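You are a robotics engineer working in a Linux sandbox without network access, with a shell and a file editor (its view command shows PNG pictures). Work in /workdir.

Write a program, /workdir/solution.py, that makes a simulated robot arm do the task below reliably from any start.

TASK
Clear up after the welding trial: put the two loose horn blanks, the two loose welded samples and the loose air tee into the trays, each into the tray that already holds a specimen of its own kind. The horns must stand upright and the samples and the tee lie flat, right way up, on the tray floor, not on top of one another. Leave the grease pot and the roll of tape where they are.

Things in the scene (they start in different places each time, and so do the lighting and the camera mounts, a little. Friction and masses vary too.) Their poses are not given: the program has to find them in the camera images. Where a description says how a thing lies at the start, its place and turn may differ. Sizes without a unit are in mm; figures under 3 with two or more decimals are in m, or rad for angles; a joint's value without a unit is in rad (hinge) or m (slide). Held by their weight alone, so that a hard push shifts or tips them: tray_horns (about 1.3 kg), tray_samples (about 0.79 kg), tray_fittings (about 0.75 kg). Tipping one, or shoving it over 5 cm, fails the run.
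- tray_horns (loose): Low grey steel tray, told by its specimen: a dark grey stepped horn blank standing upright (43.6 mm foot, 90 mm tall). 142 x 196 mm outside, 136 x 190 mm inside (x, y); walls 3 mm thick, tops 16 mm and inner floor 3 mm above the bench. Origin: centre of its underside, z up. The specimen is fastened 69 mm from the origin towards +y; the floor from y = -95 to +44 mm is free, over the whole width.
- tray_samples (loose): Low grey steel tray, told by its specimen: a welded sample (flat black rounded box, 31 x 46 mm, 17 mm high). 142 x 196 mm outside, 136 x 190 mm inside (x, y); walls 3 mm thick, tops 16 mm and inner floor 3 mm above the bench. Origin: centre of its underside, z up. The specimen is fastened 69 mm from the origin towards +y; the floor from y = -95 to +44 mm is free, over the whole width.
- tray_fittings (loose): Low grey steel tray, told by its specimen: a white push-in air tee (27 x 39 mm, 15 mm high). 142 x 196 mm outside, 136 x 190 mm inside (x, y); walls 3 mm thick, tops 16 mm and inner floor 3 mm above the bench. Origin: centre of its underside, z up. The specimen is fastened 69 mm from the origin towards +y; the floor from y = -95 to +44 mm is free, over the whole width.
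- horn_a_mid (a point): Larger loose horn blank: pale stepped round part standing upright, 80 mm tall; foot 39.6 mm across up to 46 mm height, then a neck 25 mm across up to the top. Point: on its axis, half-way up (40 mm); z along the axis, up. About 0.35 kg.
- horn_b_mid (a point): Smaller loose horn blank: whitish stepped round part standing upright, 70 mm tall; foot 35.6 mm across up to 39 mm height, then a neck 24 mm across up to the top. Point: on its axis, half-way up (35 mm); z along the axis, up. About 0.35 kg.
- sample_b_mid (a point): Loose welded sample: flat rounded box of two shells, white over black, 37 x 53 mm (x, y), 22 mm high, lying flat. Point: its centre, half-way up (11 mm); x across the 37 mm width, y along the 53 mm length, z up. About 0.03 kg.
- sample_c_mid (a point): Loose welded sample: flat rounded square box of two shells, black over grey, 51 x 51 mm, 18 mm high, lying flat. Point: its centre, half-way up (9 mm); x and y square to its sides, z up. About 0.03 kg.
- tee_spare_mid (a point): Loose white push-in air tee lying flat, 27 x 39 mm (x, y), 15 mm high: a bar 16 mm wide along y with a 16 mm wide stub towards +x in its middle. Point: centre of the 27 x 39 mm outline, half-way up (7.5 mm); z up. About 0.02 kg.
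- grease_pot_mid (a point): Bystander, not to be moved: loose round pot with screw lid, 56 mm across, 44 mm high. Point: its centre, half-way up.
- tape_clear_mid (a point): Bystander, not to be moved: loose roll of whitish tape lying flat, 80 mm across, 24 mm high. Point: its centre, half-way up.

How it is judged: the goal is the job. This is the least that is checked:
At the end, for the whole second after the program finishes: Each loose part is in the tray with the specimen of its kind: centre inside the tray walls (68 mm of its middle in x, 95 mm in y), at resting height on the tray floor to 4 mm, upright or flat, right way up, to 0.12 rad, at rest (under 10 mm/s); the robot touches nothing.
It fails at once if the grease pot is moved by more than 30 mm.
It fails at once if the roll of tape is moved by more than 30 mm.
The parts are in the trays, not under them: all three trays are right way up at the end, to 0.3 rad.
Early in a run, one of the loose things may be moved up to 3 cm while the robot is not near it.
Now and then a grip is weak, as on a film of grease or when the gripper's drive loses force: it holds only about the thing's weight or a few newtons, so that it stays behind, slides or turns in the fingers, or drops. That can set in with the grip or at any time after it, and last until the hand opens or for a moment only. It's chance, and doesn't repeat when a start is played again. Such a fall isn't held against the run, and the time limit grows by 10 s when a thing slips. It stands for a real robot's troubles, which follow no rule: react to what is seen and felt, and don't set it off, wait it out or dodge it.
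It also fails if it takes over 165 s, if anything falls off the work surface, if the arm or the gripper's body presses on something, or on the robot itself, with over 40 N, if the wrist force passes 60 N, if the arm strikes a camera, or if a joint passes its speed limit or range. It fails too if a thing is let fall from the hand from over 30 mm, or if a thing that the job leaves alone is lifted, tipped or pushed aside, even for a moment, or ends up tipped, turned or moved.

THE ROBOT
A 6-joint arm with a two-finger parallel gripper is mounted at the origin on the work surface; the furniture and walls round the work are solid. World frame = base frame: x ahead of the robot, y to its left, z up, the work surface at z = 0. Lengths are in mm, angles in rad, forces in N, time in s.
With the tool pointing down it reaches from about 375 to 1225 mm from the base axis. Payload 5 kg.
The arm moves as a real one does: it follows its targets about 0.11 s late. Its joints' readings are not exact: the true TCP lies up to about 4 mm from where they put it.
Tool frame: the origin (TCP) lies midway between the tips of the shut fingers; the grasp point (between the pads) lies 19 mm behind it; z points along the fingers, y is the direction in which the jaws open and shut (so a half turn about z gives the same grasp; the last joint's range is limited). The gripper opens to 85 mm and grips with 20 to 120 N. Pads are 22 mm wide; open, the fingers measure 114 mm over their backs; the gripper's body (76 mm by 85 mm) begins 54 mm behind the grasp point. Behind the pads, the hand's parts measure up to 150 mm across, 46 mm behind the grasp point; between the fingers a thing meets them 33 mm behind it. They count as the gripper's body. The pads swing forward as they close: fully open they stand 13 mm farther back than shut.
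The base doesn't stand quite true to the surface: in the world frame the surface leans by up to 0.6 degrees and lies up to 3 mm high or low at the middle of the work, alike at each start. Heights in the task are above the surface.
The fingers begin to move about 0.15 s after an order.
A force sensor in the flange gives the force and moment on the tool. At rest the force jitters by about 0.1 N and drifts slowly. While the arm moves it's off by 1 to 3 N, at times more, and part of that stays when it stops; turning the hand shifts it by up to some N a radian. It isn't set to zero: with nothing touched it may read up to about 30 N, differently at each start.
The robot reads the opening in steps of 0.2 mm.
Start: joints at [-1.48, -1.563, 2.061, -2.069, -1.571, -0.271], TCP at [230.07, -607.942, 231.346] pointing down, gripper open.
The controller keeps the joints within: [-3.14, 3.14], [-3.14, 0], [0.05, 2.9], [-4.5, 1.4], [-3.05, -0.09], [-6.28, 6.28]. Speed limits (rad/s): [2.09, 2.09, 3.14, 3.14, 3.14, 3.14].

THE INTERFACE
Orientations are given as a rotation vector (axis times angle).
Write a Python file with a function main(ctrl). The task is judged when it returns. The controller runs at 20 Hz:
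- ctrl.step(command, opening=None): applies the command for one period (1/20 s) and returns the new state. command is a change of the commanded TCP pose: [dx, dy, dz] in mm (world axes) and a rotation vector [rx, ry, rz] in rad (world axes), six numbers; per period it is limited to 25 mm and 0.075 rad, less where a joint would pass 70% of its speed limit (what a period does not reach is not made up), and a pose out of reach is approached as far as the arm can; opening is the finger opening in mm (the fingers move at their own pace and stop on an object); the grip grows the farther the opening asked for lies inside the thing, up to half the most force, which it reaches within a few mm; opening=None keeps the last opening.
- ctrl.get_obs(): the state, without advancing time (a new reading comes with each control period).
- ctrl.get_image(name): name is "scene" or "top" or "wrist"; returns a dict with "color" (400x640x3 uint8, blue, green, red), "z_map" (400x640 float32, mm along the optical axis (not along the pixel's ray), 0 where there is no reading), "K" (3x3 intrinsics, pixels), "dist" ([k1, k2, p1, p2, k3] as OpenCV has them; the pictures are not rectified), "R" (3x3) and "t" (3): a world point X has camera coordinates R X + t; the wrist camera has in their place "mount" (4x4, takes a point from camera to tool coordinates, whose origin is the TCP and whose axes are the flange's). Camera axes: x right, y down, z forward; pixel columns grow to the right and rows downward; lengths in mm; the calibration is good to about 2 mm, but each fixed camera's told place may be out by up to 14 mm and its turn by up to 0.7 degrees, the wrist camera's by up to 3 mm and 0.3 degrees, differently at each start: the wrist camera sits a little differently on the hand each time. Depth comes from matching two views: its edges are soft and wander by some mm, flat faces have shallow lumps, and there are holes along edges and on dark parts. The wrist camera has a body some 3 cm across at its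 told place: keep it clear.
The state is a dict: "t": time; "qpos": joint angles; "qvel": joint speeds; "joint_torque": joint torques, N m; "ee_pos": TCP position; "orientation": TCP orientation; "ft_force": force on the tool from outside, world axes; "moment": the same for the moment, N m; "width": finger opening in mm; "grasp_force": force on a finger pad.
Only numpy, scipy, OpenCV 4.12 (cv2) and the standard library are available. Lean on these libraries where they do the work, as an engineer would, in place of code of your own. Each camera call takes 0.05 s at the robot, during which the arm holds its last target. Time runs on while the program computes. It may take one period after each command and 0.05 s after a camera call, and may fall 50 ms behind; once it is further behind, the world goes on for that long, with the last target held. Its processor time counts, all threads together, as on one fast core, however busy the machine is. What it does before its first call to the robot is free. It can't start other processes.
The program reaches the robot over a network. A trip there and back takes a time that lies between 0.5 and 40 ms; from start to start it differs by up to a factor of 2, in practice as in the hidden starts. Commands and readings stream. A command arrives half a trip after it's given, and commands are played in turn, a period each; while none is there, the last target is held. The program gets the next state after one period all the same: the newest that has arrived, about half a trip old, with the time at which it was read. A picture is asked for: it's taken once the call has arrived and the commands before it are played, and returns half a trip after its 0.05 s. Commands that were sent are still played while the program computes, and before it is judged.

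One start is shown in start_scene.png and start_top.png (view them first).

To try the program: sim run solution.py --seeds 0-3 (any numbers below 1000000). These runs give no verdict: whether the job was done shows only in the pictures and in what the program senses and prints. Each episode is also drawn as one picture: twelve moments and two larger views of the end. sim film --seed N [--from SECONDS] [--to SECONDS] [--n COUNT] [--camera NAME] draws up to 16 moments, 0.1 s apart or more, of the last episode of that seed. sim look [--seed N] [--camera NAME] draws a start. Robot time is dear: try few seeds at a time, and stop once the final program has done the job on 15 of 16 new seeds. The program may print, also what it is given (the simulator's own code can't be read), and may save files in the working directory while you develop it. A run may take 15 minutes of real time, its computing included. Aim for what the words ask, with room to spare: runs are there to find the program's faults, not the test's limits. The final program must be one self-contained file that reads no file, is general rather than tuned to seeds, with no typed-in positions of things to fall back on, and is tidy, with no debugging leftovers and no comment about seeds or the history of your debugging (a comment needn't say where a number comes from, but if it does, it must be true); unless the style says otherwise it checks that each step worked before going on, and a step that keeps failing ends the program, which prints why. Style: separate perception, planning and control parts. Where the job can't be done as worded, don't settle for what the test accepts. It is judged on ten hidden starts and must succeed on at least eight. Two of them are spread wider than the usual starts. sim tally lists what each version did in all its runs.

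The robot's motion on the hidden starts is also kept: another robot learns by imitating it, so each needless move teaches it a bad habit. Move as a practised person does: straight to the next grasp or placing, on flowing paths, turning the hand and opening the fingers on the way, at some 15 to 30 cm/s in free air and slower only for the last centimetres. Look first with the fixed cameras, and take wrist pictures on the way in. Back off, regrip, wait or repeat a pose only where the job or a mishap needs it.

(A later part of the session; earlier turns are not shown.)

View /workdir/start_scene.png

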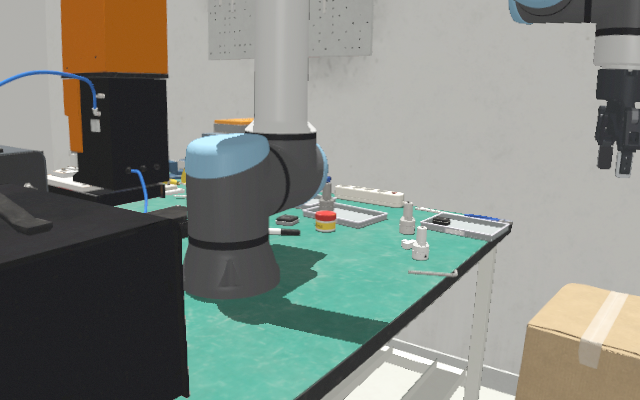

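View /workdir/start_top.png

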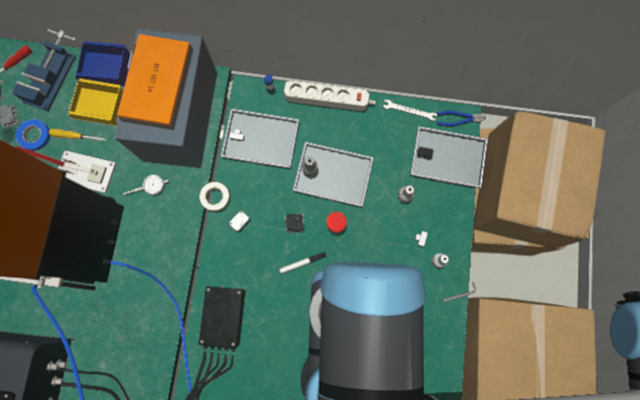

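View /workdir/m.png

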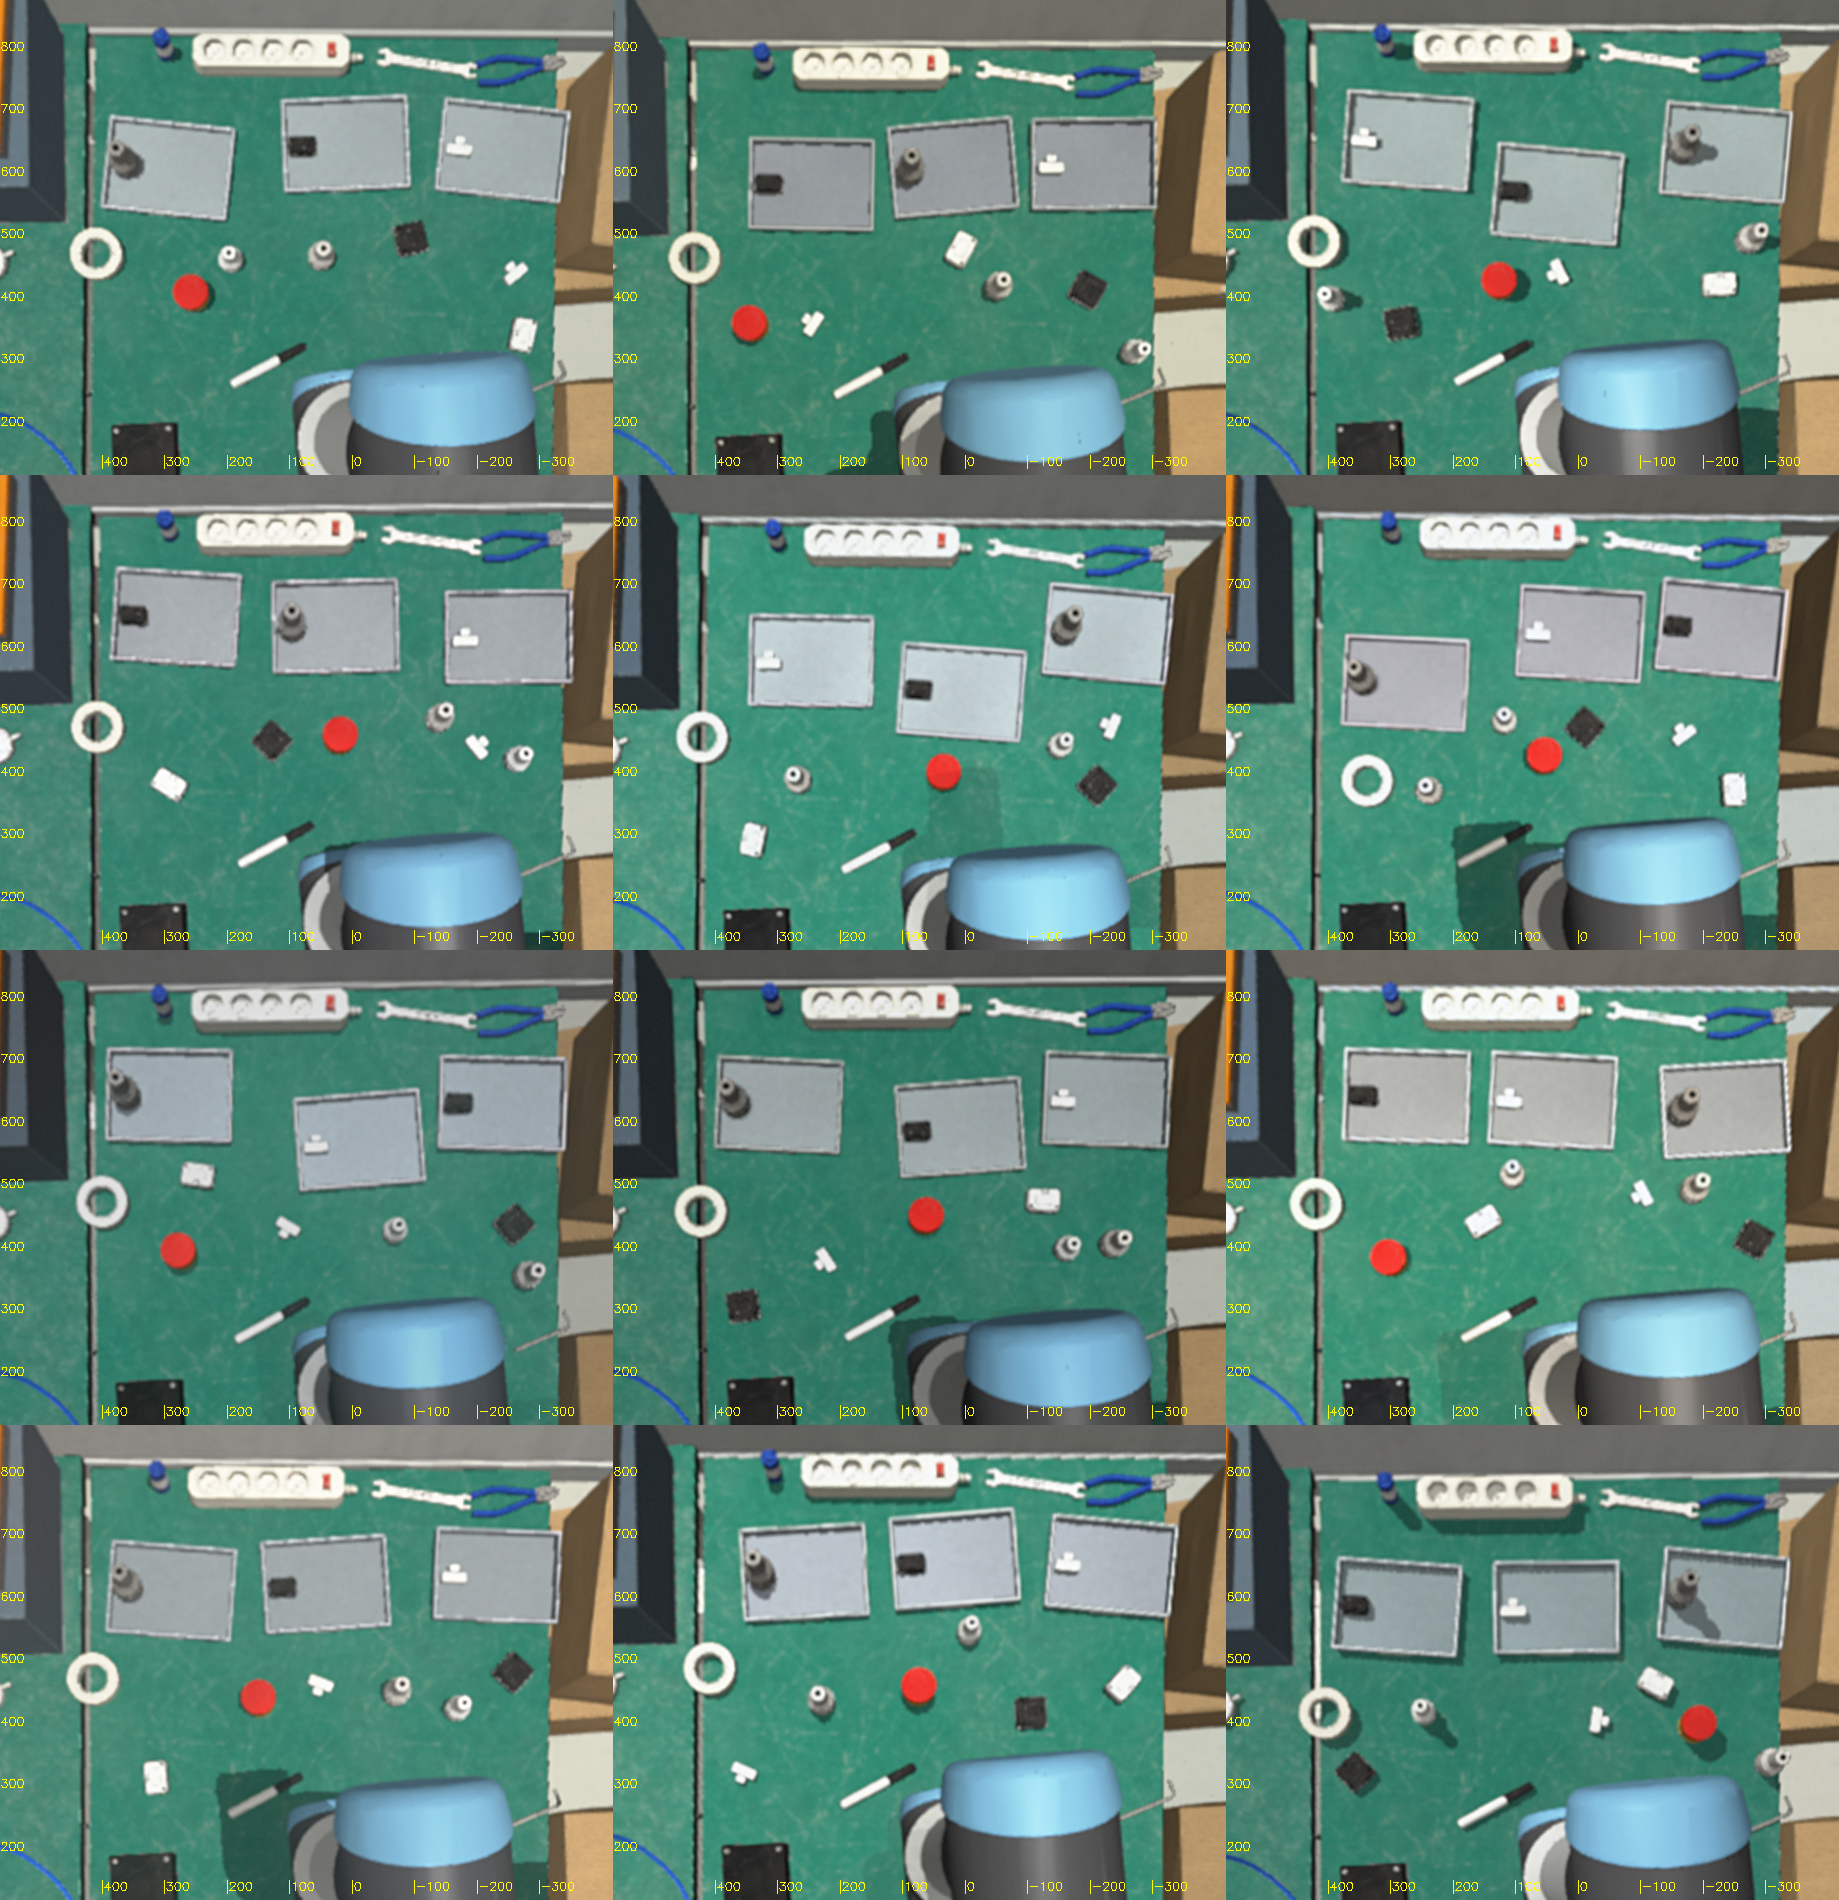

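```bash
cd /workdir; cat > probe.py <<'E'
import numpy as np, pickle, os
from scipy.spatial.transform import Rotation as Ro
def rot(yaw): return Ro.from_euler('z',yaw)*Ro.from_euler('x',np.pi)
def main(ctrl):
    o=ctrl.get_obs(); log=[]; pics=[]
    top=ctrl.get_image('top')
    M=Ro.from_rotvec(o['orientation']).as_matrix()
    p=np.r_[o['ee_pos'],np.arctan2(M[1,0],M[0,0])]
    def step(q,op=None):
        nonlocal p
        d=q-p; p=q
        s=ctrl.step(np.r_[d[:3],0,0,d[3]],op); log.append((p.copy(),s)); return s
    def pic(tag):
        a=ctrl.get_obs(); im=ctrl.get_image('wrist'); b=ctrl.get_obs(); pics.append((tag,a,im,b,len(log)))
    def go(q,T,at=(),op=None,hold=0):
        a=p.copy(); n=int(T*20)
        for i in range(1,n+1):
            s=i/n; s=s*s*(3-2*s); step(a+(np.array(q)-a)*s,op)
            if i in at: pic('mov')
        for i in range(hold): step(p,op)
    go([450,-200,150,0],2.5,hold=8); pic('s')
    go([450,100,150,0],1.6,at=(10,16,22),hold=8); pic('s')
    go([450,230,110,0],1,hold=8); pic('s')
    go([600,300,150,0],1.2,hold=8); pic('s')
    go([620,0,100,0],1.6,hold=8); pic('s')
    go([620,-200,100,0],1.2,hold=8,op=50); pic('s')
    go([450,-200,100,0],1.2,hold=8,op=50); pic('s')
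    go([400,-100,100,0],1.0,hold=8,op=0); pic('s')
    go([400,-100,15,0],1.0,hold=8); pic('s')
    f0=ctrl.get_obs()['ft_force']
    for i in range(60):
        s=step(p-[0,0,.5,0]); df=s['ft_force']-f0
        print(round(s['t'],3),p[2],s['ee_pos'].round(2),df.round(1))
        if df[2]>6: break
    for i in range(5):
        s=step(p);print(s['ee_pos'].round(2),(s['ft_force']-f0).round(1))
    go([400,-100,80,0],1.0)
    i=0
    while os.path.exists(f'd/p{i}.pkl'): i+=1
    pickle.dump((top,log,pics),open(f'd/p{i}.pkl','wb'))
E
sim run probe.py --seeds 0 | tail -32
python3 - <<'E'
import pickle,cv2,numpy as np
from scipy.spatial.transform import Rotation as Ro
top,log,pics=pickle.load(open('d/p0.pkl','rb'))
print(pics[0][2].keys())
out=[]
for tag,a,im,b,n in pics:
    print(tag,round(a['t'],3),round(b['t'],3),round(log[n][1]['t'],3),a['ee_pos'].round(1),b['ee_pos'].round(1),log[n-1][0],b['width'])
    R=Ro.from_rotvec(b['orientation']).as_matrix();M=im['mount']
    v,u=np.mgrid[:400,:640]
    nn=cv2.undistortPoints(np.stack([u,v],-1).reshape(-1,1,2).astype(np.float32),im['K'],im['dist']).reshape(400,640,2)
    z=im['z_map']; P=(np.dstack([nn*z[...,None],z])@M[:3,:3].T+M[:3,3])@R.T+b['ee_pos']
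    hc=cv2.applyColorMap(np.clip((P[...,2]+10)*255/60,0,255).astype(np.uint8),cv2.COLORMAP_TURBO);hc[z==0]=0
    out.append(np.hstack([im['color'],hc]))
cv2.imwrite('m.png',np.vstack([out[i] for i in (0,2,5,6)]))
cv2.imwrite('m2.png',np.vstack([out[i] for i in (7,8,9,11)]))
for s in range(12): print(pickle.load(open(f'd/s{s}.pkl','rb'))['wrist']['mount'][:3,3])
E
```

View /workdir/m.png

View /workdir/m2.png

```text
seed 0: stopped at 18.07 s: the force at the wrist passed 60 N (18.07 s)
  peaks (forces smoothed over 0.04 s; joint_speed as a share of its limit): {'wrist_N': 62.27, 'joint_speed': 0.28}
  printed:
    16.75 14.5 [ 400.   -100.     14.99] [-0.2  0.2  0.1]
    16.8 14.0 [ 400.02 -100.01   14.85] [0.2 0.  0.1]
    16.85 13.5 [ 400.03 -100.02   14.53] [0.1 0.1 0.4]
    16.9 13.0 [ 400.02 -100.01   14.09] [ 0.8 -0.2  0.3]
    16.95 12.5 [ 400.02 -100.01   13.62] [ 0.3 -0.7 -0.1]
    17.0 12.0 [ 400.01 -100.     13.12] [ 0.4 -0.6  0.1]
    17.05 11.5 [ 400.01 -100.     12.62] [ 0.4 -0.3  0.6]
    17.1 11.0 [ 400.   -100.     12.12] [0.6 0.1 0.6]
    17.15 10.5 [ 400.   -100.     11.62] [-0.1 -0.1  0.4]
    17.2 10.0 [ 400.   -100.     11.12] [ 0.3 -0.3  0.1]
    17.25 9.5 [ 400.   -100.     10.62] [-0.3 -0.2  0.1]
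    17.3 9.0 [ 400.   -100.     10.12] [-0.  -0.2 -0.1]
    17.35 8.5 [ 400.01 -100.      9.62] [ 0.3 -0.4 -0.1]
    17.4 8.0 [ 400.   -100.      9.12] [-0.  -0.6 -0. ]
    17.45 7.5 [ 400.   -100.      8.62] [-0.2 -0.8 -0.1]
    17.5 7.0 [ 400.   -100.      8.12] [-0.1 -0.9 -0.3]
    17.55 6.5 [ 400.   -100.      7.62] [ 0.  -0.5 -0.7]
    17.6 6.0 [ 400.   -100.      7.12] [-0.2 -0.4 -1.1]
    17.65 5.5 [ 400.   -100.01    6.62] [-0.2 -0.4 -1. ]
    17.7 5.0 [ 400.   -100.      6.12] [-0.4 -0.1 -0.4]
    17.75 4.5 [ 400.   -100.      5.62] [-0.4  0.2 -0.2]
    17.8 4.0 [ 400.   -100.      5.12] [-0.1  0.4  0.2]
    17.85 3.5 [ 400.   -100.      4.62] [-0.   0.6 -0.4]
    17.9 3.0 [ 400.   -100.      4.12] [ 0.1  0.5 -0.3]
    17.95 2.5 [ 400.   -100.      3.62] [0.2 0.4 0.4]
    18.0 2.0 [ 400.01 -100.01    3.12] [-2.3  1.1 10. ]
    [ 400.12 -100.19    2.85] [-25.1  14.9  65.9]
seed 0 drawn, picture: /workdir/pics/film_13_0.png
1 run
Traceback (most recent call last):
  File "<stdin>", line 3, in <module>
FileNotFoundError: [Errno 2] No such file or directory: 'd/p0.pkl'
```

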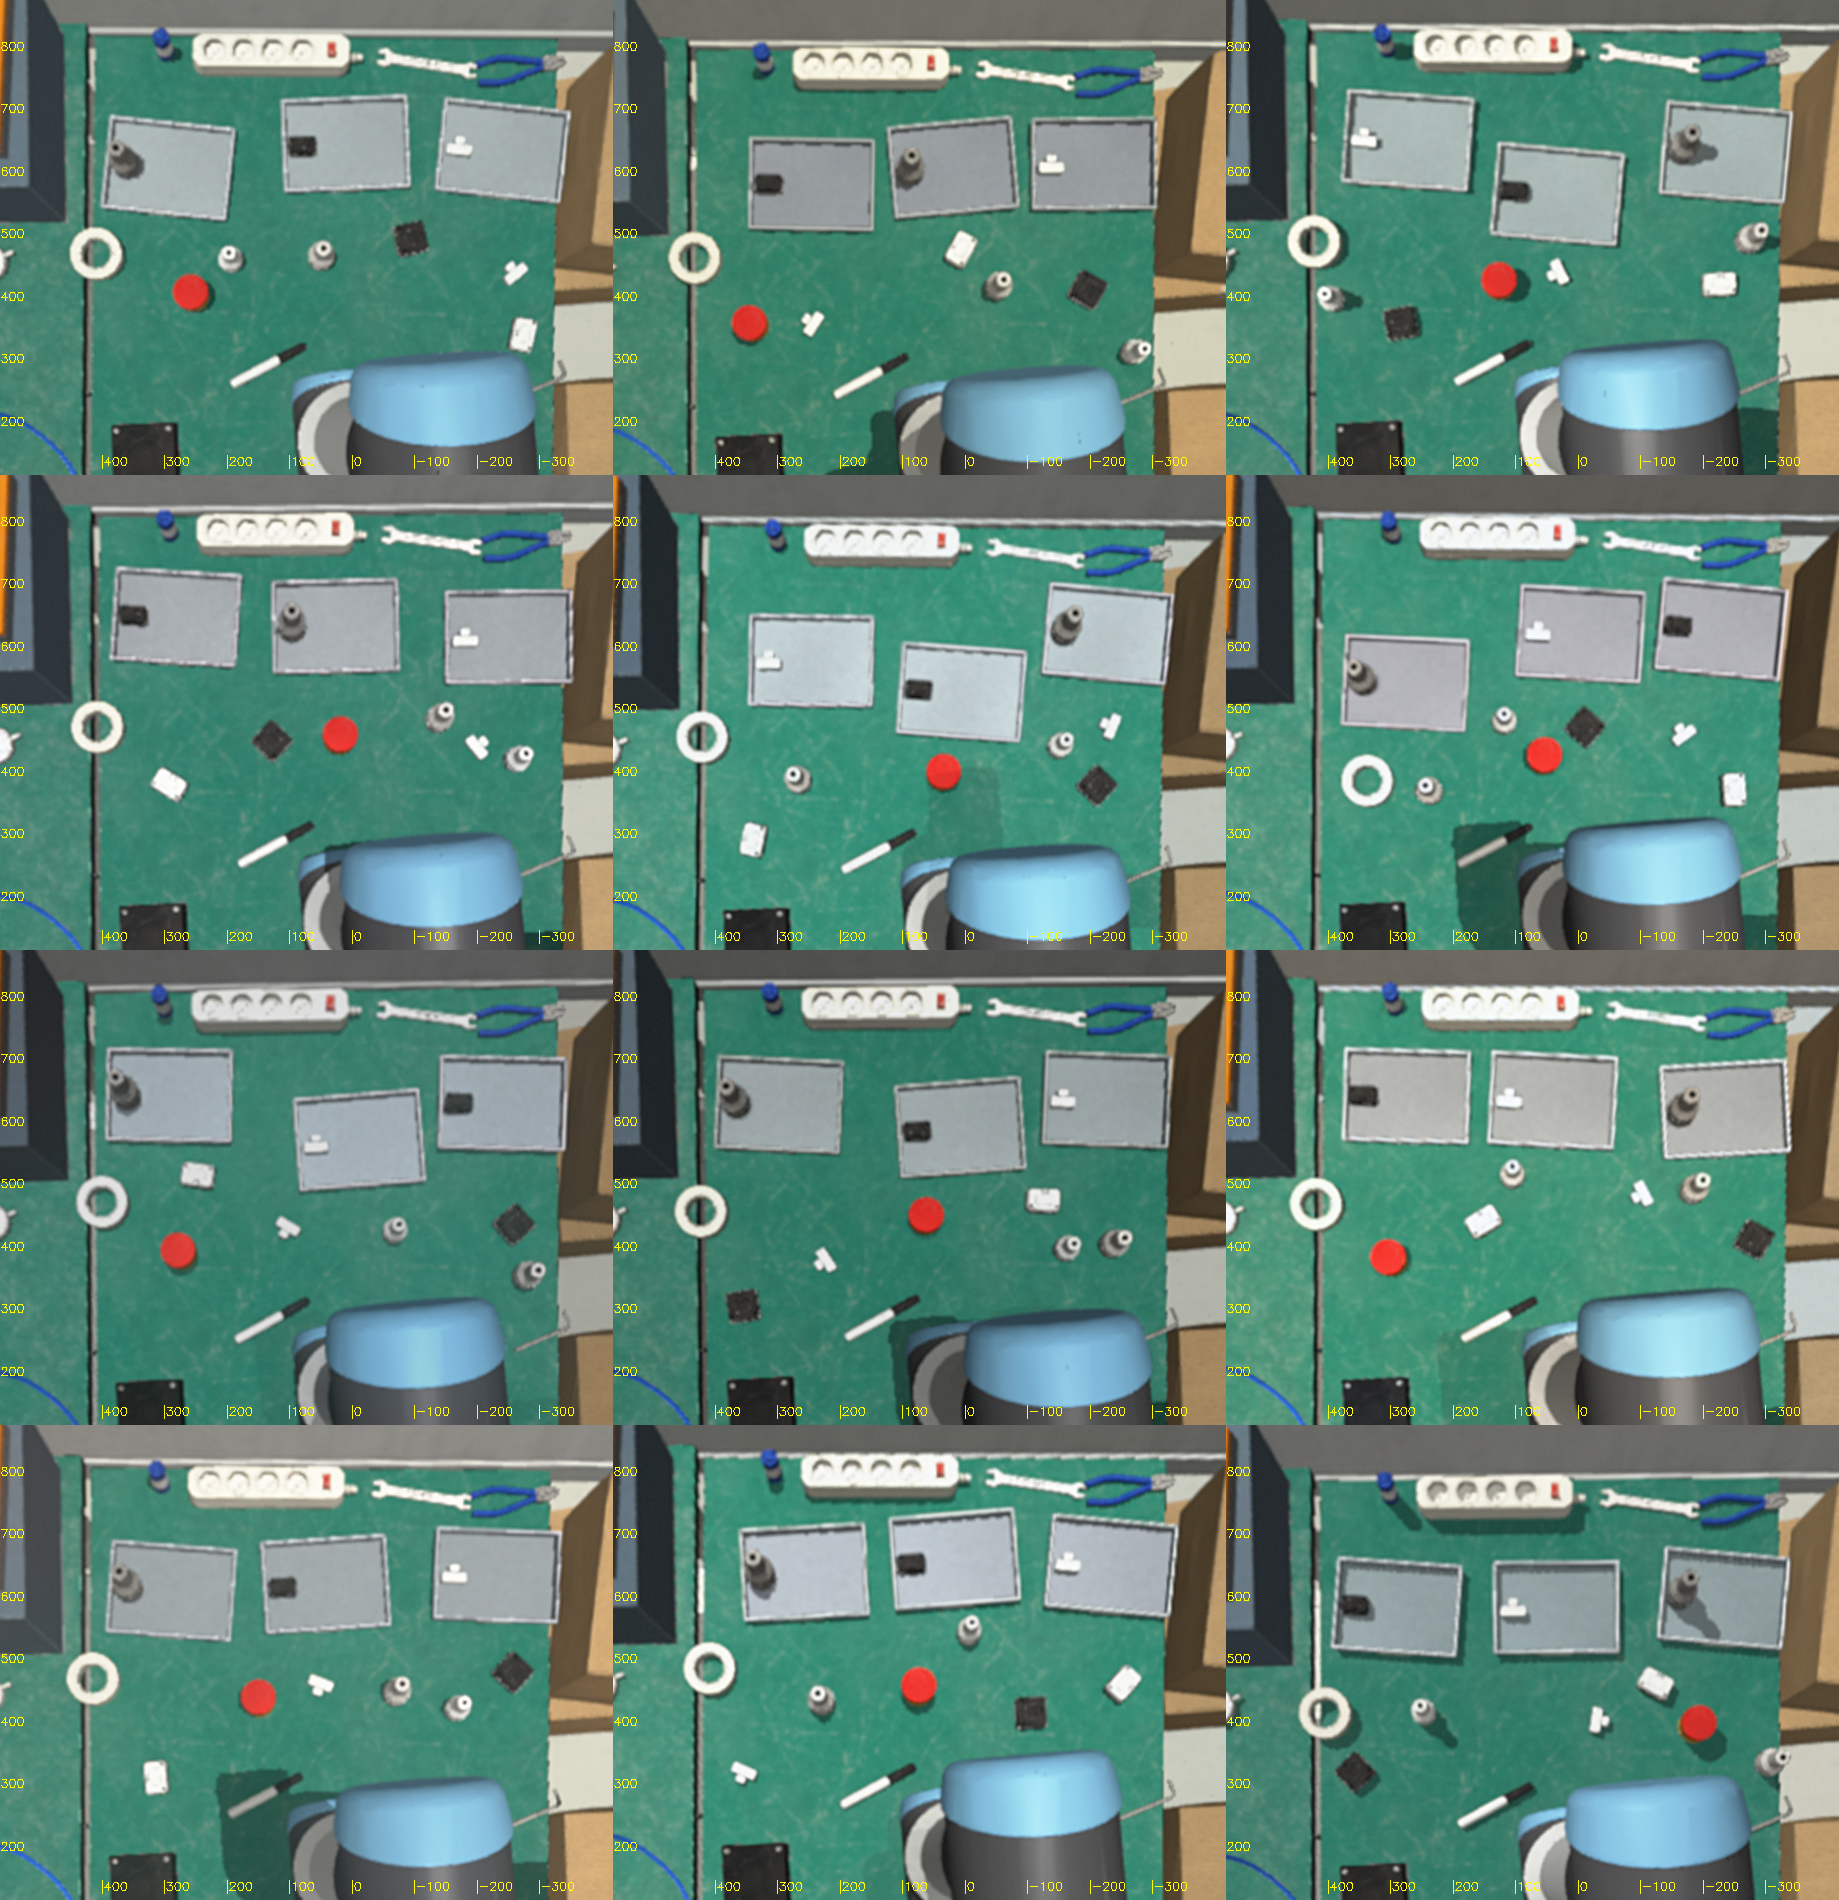

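```text
The path /workdir/m2.png does not exist. Please provide a valid path.
```

```bash
cd /workdir; python3 - <<'E'
s=open('probe.py').read()
a=s.index("    f0=ctrl");b=s.index("    i=0\n")
open('probe.py','w').write(s[:a]+s[b:])
E
sim run probe.py --seeds 0 | tail -32
cat > v3.py <<'E'
import pickle,cv2,numpy as np
from scipy.spatial.transform import Rotation as Ro
top,log,pics=pickle.load(open('d/p0.pkl','rb'))
print(pics[0][2].keys())
out=[]
for tag,a,im,b,n in pics:
    print(tag,round(a['t'],3),round(b['t'],3),round(log[min(n,len(log)-1)][1]['t'],3),a['ee_pos'].round(1),b['ee_pos'].round(1),log[n-1][0],b['width'])
    R=Ro.from_rotvec(b['orientation']).as_matrix();M=im['mount']
    v,u=np.mgrid[:400,:640]
    nn=cv2.undistortPoints(np.stack([u,v],-1).reshape(-1,1,2).astype(np.float32),im['K'],im['dist']).reshape(400,640,2)
    z=im['z_map']; P=(np.dstack([nn*z[...,None],z])@M[:3,:3].T+M[:3,3])@R.T+b['ee_pos']
    c=im['color'].astype(float); g=((c[...,1]-c[...,2])/(c.sum(2)+10)>.12)&(z>0)
    Q=P[g]; A=np.c_[Q[:,:2]-b['ee_pos'][:2],np.ones(len(Q))]; k=np.ones(len(Q),bool)
    for it in range(4):
        w=np.linalg.lstsq(A[k],Q[k,2],rcond=None)[0]; r=Q[:,2]-A@w; k=abs(r)<3*r[k].std()
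    print('   plane',w.round(4),r[k].std().round(2),'zmin',z[z>0].min())
    hc=cv2.applyColorMap(np.clip((P[...,2]+10)*255/60,0,255).astype(np.uint8),cv2.COLORMAP_TURBO);hc[z==0]=0
    out.append(np.hstack([im['color'],hc]))
cv2.imwrite('m.png',np.vstack([out[i] for i in (0,2,5,6)]))
cv2.imwrite('m2.png',np.vstack([out[i] for i in (7,8,9,11)]))
for s in range(12): print(pickle.load(open(f'd/s{s}.pkl','rb'))['wrist']['mount'][:3,3])
E
python3 v3.py
```

View /workdir/m.png

View /workdir/m2.png

```text
seed 0: ran (18.0 s)
  peaks (forces smoothed over 0.04 s; joint_speed as a share of its limit): {'wrist_N': 2.75, 'joint_speed': 0.28}
seed 0 drawn, picture: /workdir/pics/film_14_0.png
1 run
dict_keys(['color', 'z_map', 'K', 'dist', 'mount'])
s 2.958 3.025 3.075 [ 450. -200.  150.] [ 450. -200.  150.] [ 450. -200.  150.    0.] 85.47
   plane [ 5.0000e-03 -6.0000e-03  7.2636e+00] 0.69 zmin 80.31481
mov 3.525 3.583 3.633 [ 450.2 -154.9  150. ] [ 450.2 -142.7  150. ] [ 450.         -130.41992188  150.            0.        ] 85.47
   plane [ 5.1000e-03 -5.8000e-03  6.8736e+00] 0.69 zmin 80.6384
mov 3.883 3.942 3.992 [450.3 -80.9 150. ] [450.3 -65.3 150. ] [450. -50. 150.   0.] 85.47
   plane [ 5.6000e-03 -5.7000e-03  6.3258e+00] 0.69 zmin 79.99348
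mov 4.242 4.3 4.35 [450.3   1.8 150. ] [450.2  16.4 150. ] [450.          30.41992188 150.           0.        ] 85.47
   plane [ 6.3000e-03 -5.5000e-03  5.7597e+00] 0.69 zmin 80.5342
s 5.2 5.258 5.308 [450. 100. 150.] [450. 100. 150.] [450. 100. 150.   0.] 85.47
   plane [ 0.007  -0.0053  5.0793] 0.69 zmin 80.391594
s 6.658 6.725 6.775 [450. 230. 110.] [450. 230. 110.] [450. 230. 110.   0.] 85.47
   plane [ 0.0077 -0.0045  4.0104] 0.66 zmin 79.97895
s 8.325 8.392 8.442 [600. 300. 150.] [600. 300. 150.] [600. 300. 150.   0.] 85.47
   plane [ 7.9000e-03 -4.1000e-03  4.9104e+00] 0.71 zmin 80.38187
s 10.392 10.45 10.5 [620.  -0. 100.] [620.  -0. 100.] [620.   0. 100.   0.] 85.47
   plane [ 6.8000e-03 -5.5000e-03  6.9566e+00] 0.65 zmin 80.38991
s 12.05 12.108 12.158 [ 620. -200.  100.] [ 620. -200.  100.] [ 620. -200.  100.    0.] 49.95
   plane [ 5.8000e-03 -6.1000e-03  8.4772e+00] 0.65 zmin 81.72571
s 13.708 13.767 13.817 [ 450. -200.  100.] [ 450. -200.  100.] [ 450. -200.  100.    0.] 49.95
   plane [ 4.9000e-03 -6.0000e-03  7.0591e+00] 0.65 zmin 81.60984
s 15.167 15.233 15.283 [ 400. -100.  100.] [ 400. -100.  100.] [ 400. -100.  100.    0.] 0.0
   plane [ 5.3000e-03 -5.9000e-03  5.9741e+00] 0.65 zmin 82.32566
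s 16.633 16.7 16.633 [ 400. -100.   15.] [ 400. -100.   15.] [ 400. -100.   15.    0.] 0.0
   plane [ 5.3000e-03 -5.8000e-03  5.5022e+00] 0.6 zmin 82.16428
[  83.85004212  -18.12681762 -143.77559377]
[  83.8494545   -18.12347833 -143.77266735]
[  83.8541381   -18.11664212 -143.77028601]
[  83.85057081  -18.12370325 -143.77353342]
[  83.84800377  -18.12438914 -143.77246528]
[  83.85449342  -18.11867008 -143.77207833]
[  83.84929905  -18.12384318 -143.77285142]
[  83.84582907  -18.12234895 -143.7695345 ]
[  83.85323163  -18.1161232  -143.76932102]
[  83.85119184  -18.12482565 -143.77478007]
[  83.85565244  -18.12010337 -143.77390066]
[  83.85117141  -18.11598608 -143.76793414]
```

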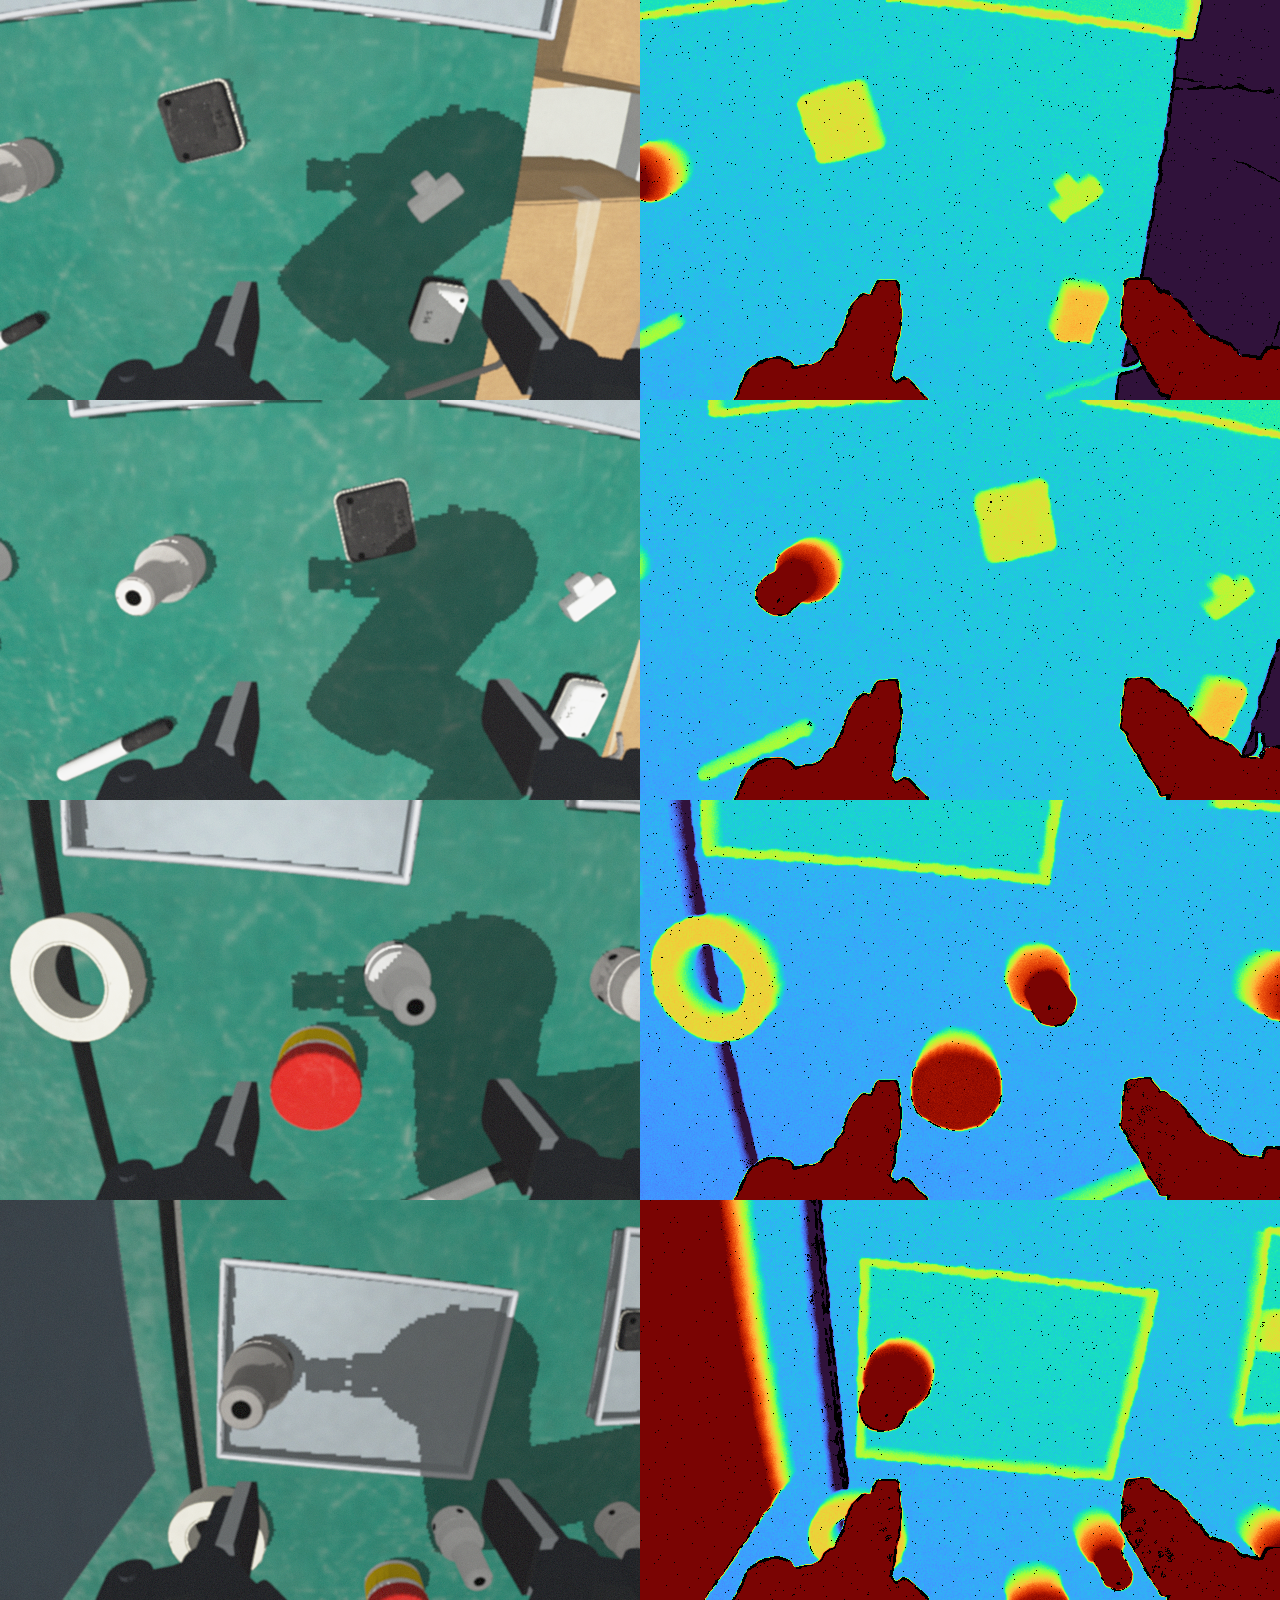

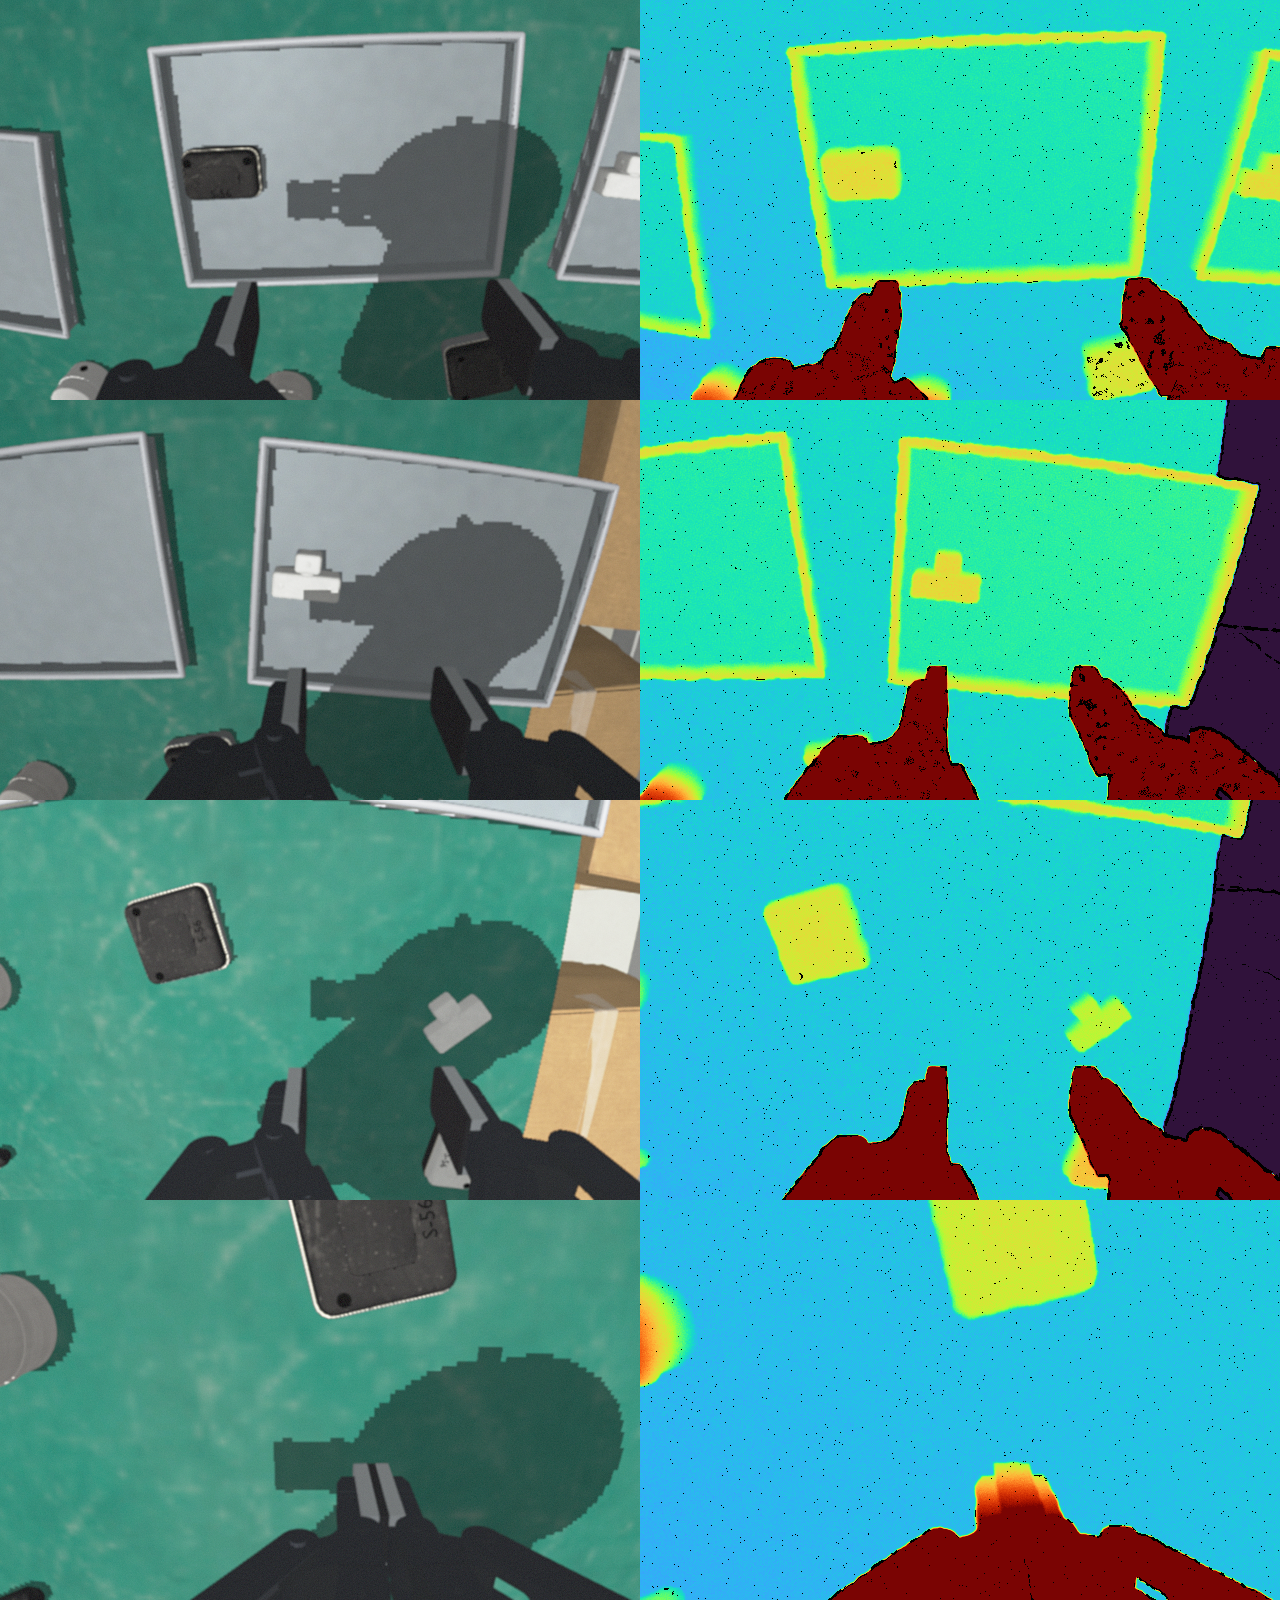

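```bash
cd /workdir; cat > v4.py <<'E'
import pickle,cv2,numpy as np
from scipy.spatial.transform import Rotation as Ro
def tool(im):
    M=im['mount'];v,u=np.mgrid[:400,:640]
    nn=cv2.undistortPoints(np.stack([u,v],-1).reshape(-1,1,2).astype(np.float32),im['K'],im['dist']).reshape(400,640,2)
    z=im['z_map']; return (np.dstack([nn*z[...,None],z])@M[:3,:3].T+M[:3,3])[z>0]
def draw(P):
    im=np.zeros((400,1300,3),np.uint8)
    for g in range(-100,101,10):
        cv2.line(im,(400+g*4,0),(400+g*4,400),(60,60,60));cv2.line(im,(0,360+g*4),(1300,360+g*4),(60,60,60));cv2.line(im,(1200+g*4,0),(1200+g*4,400),(60,60,60))
    col=cv2.applyColorMap(np.clip((P[:,0]+20)*5,0,255).astype(np.uint8),cv2.COLORMAP_TURBO)[:,0]
    r=np.clip(360+P[:,2]*4,0,399).astype(int)
    im[r,np.clip(400+P[:,1]*4,0,799).astype(int)]=col
    im[r,np.clip(1000+P[:,0]*4,800,1299).astype(int)]=col
    return im
o=[]
for s in range(12):
    im=pickle.load(open(f'd/s{s}.pkl','rb'))['wrist'];P=tool(im);P=P[P[:,2]<20]
    if s<2:o.append(draw(P))
    res=[]
    for sg in(-1,1):
        Q=P[(P[:,1]*sg>30)&(P[:,2]>-42)]
        side=Q[(Q[:,2]<-22)&(Q[:,1]*sg>45)&(Q[:,1]*sg<52)&(Q[:,0]>5)]
        face=Q[(Q[:,2]<-22)&(abs(Q[:,0])<6)&(Q[:,1]*sg<50)]
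        res+=[np.median(side[:,0]),np.median(face[:,1]),np.percentile(Q[:,2],99),len(Q)]
    print(s,np.round(res,1))
top,log,pics=pickle.load(open('d/p0.pkl','rb'))
for i in (8,10):
    P=tool(pics[i][2]);o.append(draw(P[P[:,2]<20]))
cv2.imwrite('m.png',np.vstack(o))
for tag,a,im,b,n in pics[:5]:
    P=tool(im)@Ro.from_rotvec(b['orientation']).as_matrix().T+b['ee_pos']
    Q=P[(abs(P[:,0]-490)<50)&(abs(P[:,1]+95)<50)&(P[:,2]>18)&(P[:,2]<30)]
    H=P[(abs(P[:,0]-460)<50)&(abs(P[:,1]-50)<50)&(P[:,2]>82)&(P[:,2]<92)]
    f=lambda Q:(np.percentile(Q,[1,99],axis=0).mean(0).round(1) if len(Q) else None)
    print(tag,f(Q),f(H),a['t'],b['t'],a['ee_pos'][1],b['ee_pos'][1])
print([(round(s['t'],3),round(s['ee_pos'][1],1),round(p[1],1),round(s['qvel'][0],3)) for p,s in log[62:86]])
print([(round(s['t'],2),s['width']) for p,s in log if 10.4<s['t']<11.4])
E
python3 v4.py
```

View /workdir/m.png

```text
0 [   8.3  -40.9    7.7 1894.     8.6   44.7    6.8 2669. ]
1 [ 8.800e+00 -4.390e+01  8.000e+00  2.002e+03  9.000e+00  4.160e+01
  2.200e+00  2.898e+03]
2 [   7.8  -41.3    8.  2120.     7.8   44.3    6.5 2865. ]
3 [ 9.800e+00 -4.140e+01  8.000e+00  1.864e+03  1.020e+01  4.380e+01
  6.000e-01  2.696e+03]
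4 [  10.   -41.9    8.7 2091.    10.5   43.9    3.9 3214. ]
5 [  10.6  -40.9   12.  2064.    12.    44.3    5.7 2903. ]
6 [   8.1  -40.9    4.2 1778.    10.4   44.7    6.3 2597. ]
7 [ 9.500e+00 -4.270e+01  7.000e-01  1.992e+03  1.010e+01  4.290e+01
  1.700e+00  2.696e+03]
8 [   9.5  -43.    10.2 1999.     9.3   42.4    4.9 2646. ]
9 [   8.   -43.6    8.6 2048.     8.    41.9    8.1 2749. ]
10 [   6.5  -40.5    9.1 2017.    10.    45.     7.3 2922. ]
11 [   7.3  -40.8   11.9 2129.     7.7   44.4    5.8 2883. ]
s [ 492.4 -101.    22.7] None 2.9583 3.025 -200.00093603563954 -200.00092369588572
mov [492.2 -89.7  22.8] [461.7  52.8  84.6] 3.525 3.5833 -154.90221480075562 -142.74292729617954
mov [493.  -85.3  22.7] [462.1  56.1  84.7] 3.8833 3.9417 -80.93307901122974 -65.32076599217234
mov [493.3 -85.3  22.6] [462.   56.4  84.8] 4.2417 4.3 1.7673583679367963 16.388821288712236
s [493.4 -93.6  22.4] [462.5  45.3  84.6] 5.2 5.2583 100.00363805948597 100.00339058779345
[(3.275, np.float64(-192.6), np.float64(-180.3), np.float64(0.145)), (3.325, np.float64(-187.6), np.float64(-172.3), np.float64(0.182)), (3.375, np.float64(-181.1), np.float64(-163.2), np.float64(0.228)), (3.425, np.float64(-173.5), np.float64(-153.1), np.float64(0.273)), (3.475, np.float64(-164.7), np.float64(-142.2), np.float64(0.314)), (3.525, np.float64(-154.9), np.float64(-130.4), np.float64(0.354)), (3.633, np.float64(-135.4), np.float64(-118.0), np.float64(0.209)), (3.683, np.float64(-128.6), np.float64(-105.1), np.float64(0.308)), (3.733, np.float64(-118.9), np.float64(-91.7), np.float64(0.408)), (3.783, np.float64(-107.2), np.float64(-78.0), np.float64(0.47)), (3.833, np.float64(-94.4), np.float64(-64.0), np.float64(0.515)), (3.883, np.float64(-80.9), np.float64(-50.0), np.float64(0.544)), (3.992, np.float64(-56.2), np.float64(-36.0), np.float64(0.295)), (4.042, np.float64(-48.1), np.float64(-22.0), np.float64(0.405)), (4.092, np.float64(-37.2), np.float64(-8.3), np.float64(0.514)), (4.142, np.float64(-24.6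), np.float64(5.1), np.float64(0.565)), (4.192, np.float64(-11.5), np.float64(18.0), np.float64(0.579)), (4.242, np.float64(1.8), np.float64(30.4), np.float64(0.582)), (4.35, np.float64(24.7), np.float64(42.2), np.float64(0.294)), (4.4, np.float64(31.8), np.float64(53.1), np.float64(0.378)), (4.45, np.float64(40.8), np.float64(63.2), np.float64(0.44)), (4.5, np.float64(50.7), np.float64(72.3), np.float64(0.457)), (4.55, np.float64(60.5), np.float64(80.3), np.float64(0.438)), (4.6, np.float64(69.6), np.float64(87.1), np.float64(0.398))]
[(10.5, 85.47), (10.55, 85.47), (10.6, 85.47), (10.65, 81.03), (10.7, 74.37), (10.75, 67.488), (10.8, 60.162), (10.85, 52.836), (10.9, 50.172000000000004), (10.95, 49.95), (11.0, 49.95), (11.05, 49.95), (11.1, 49.95), (11.15, 49.95), (11.2, 49.95), (11.25, 49.95), (11.3, 49.95), (11.35, 49.95)]
```

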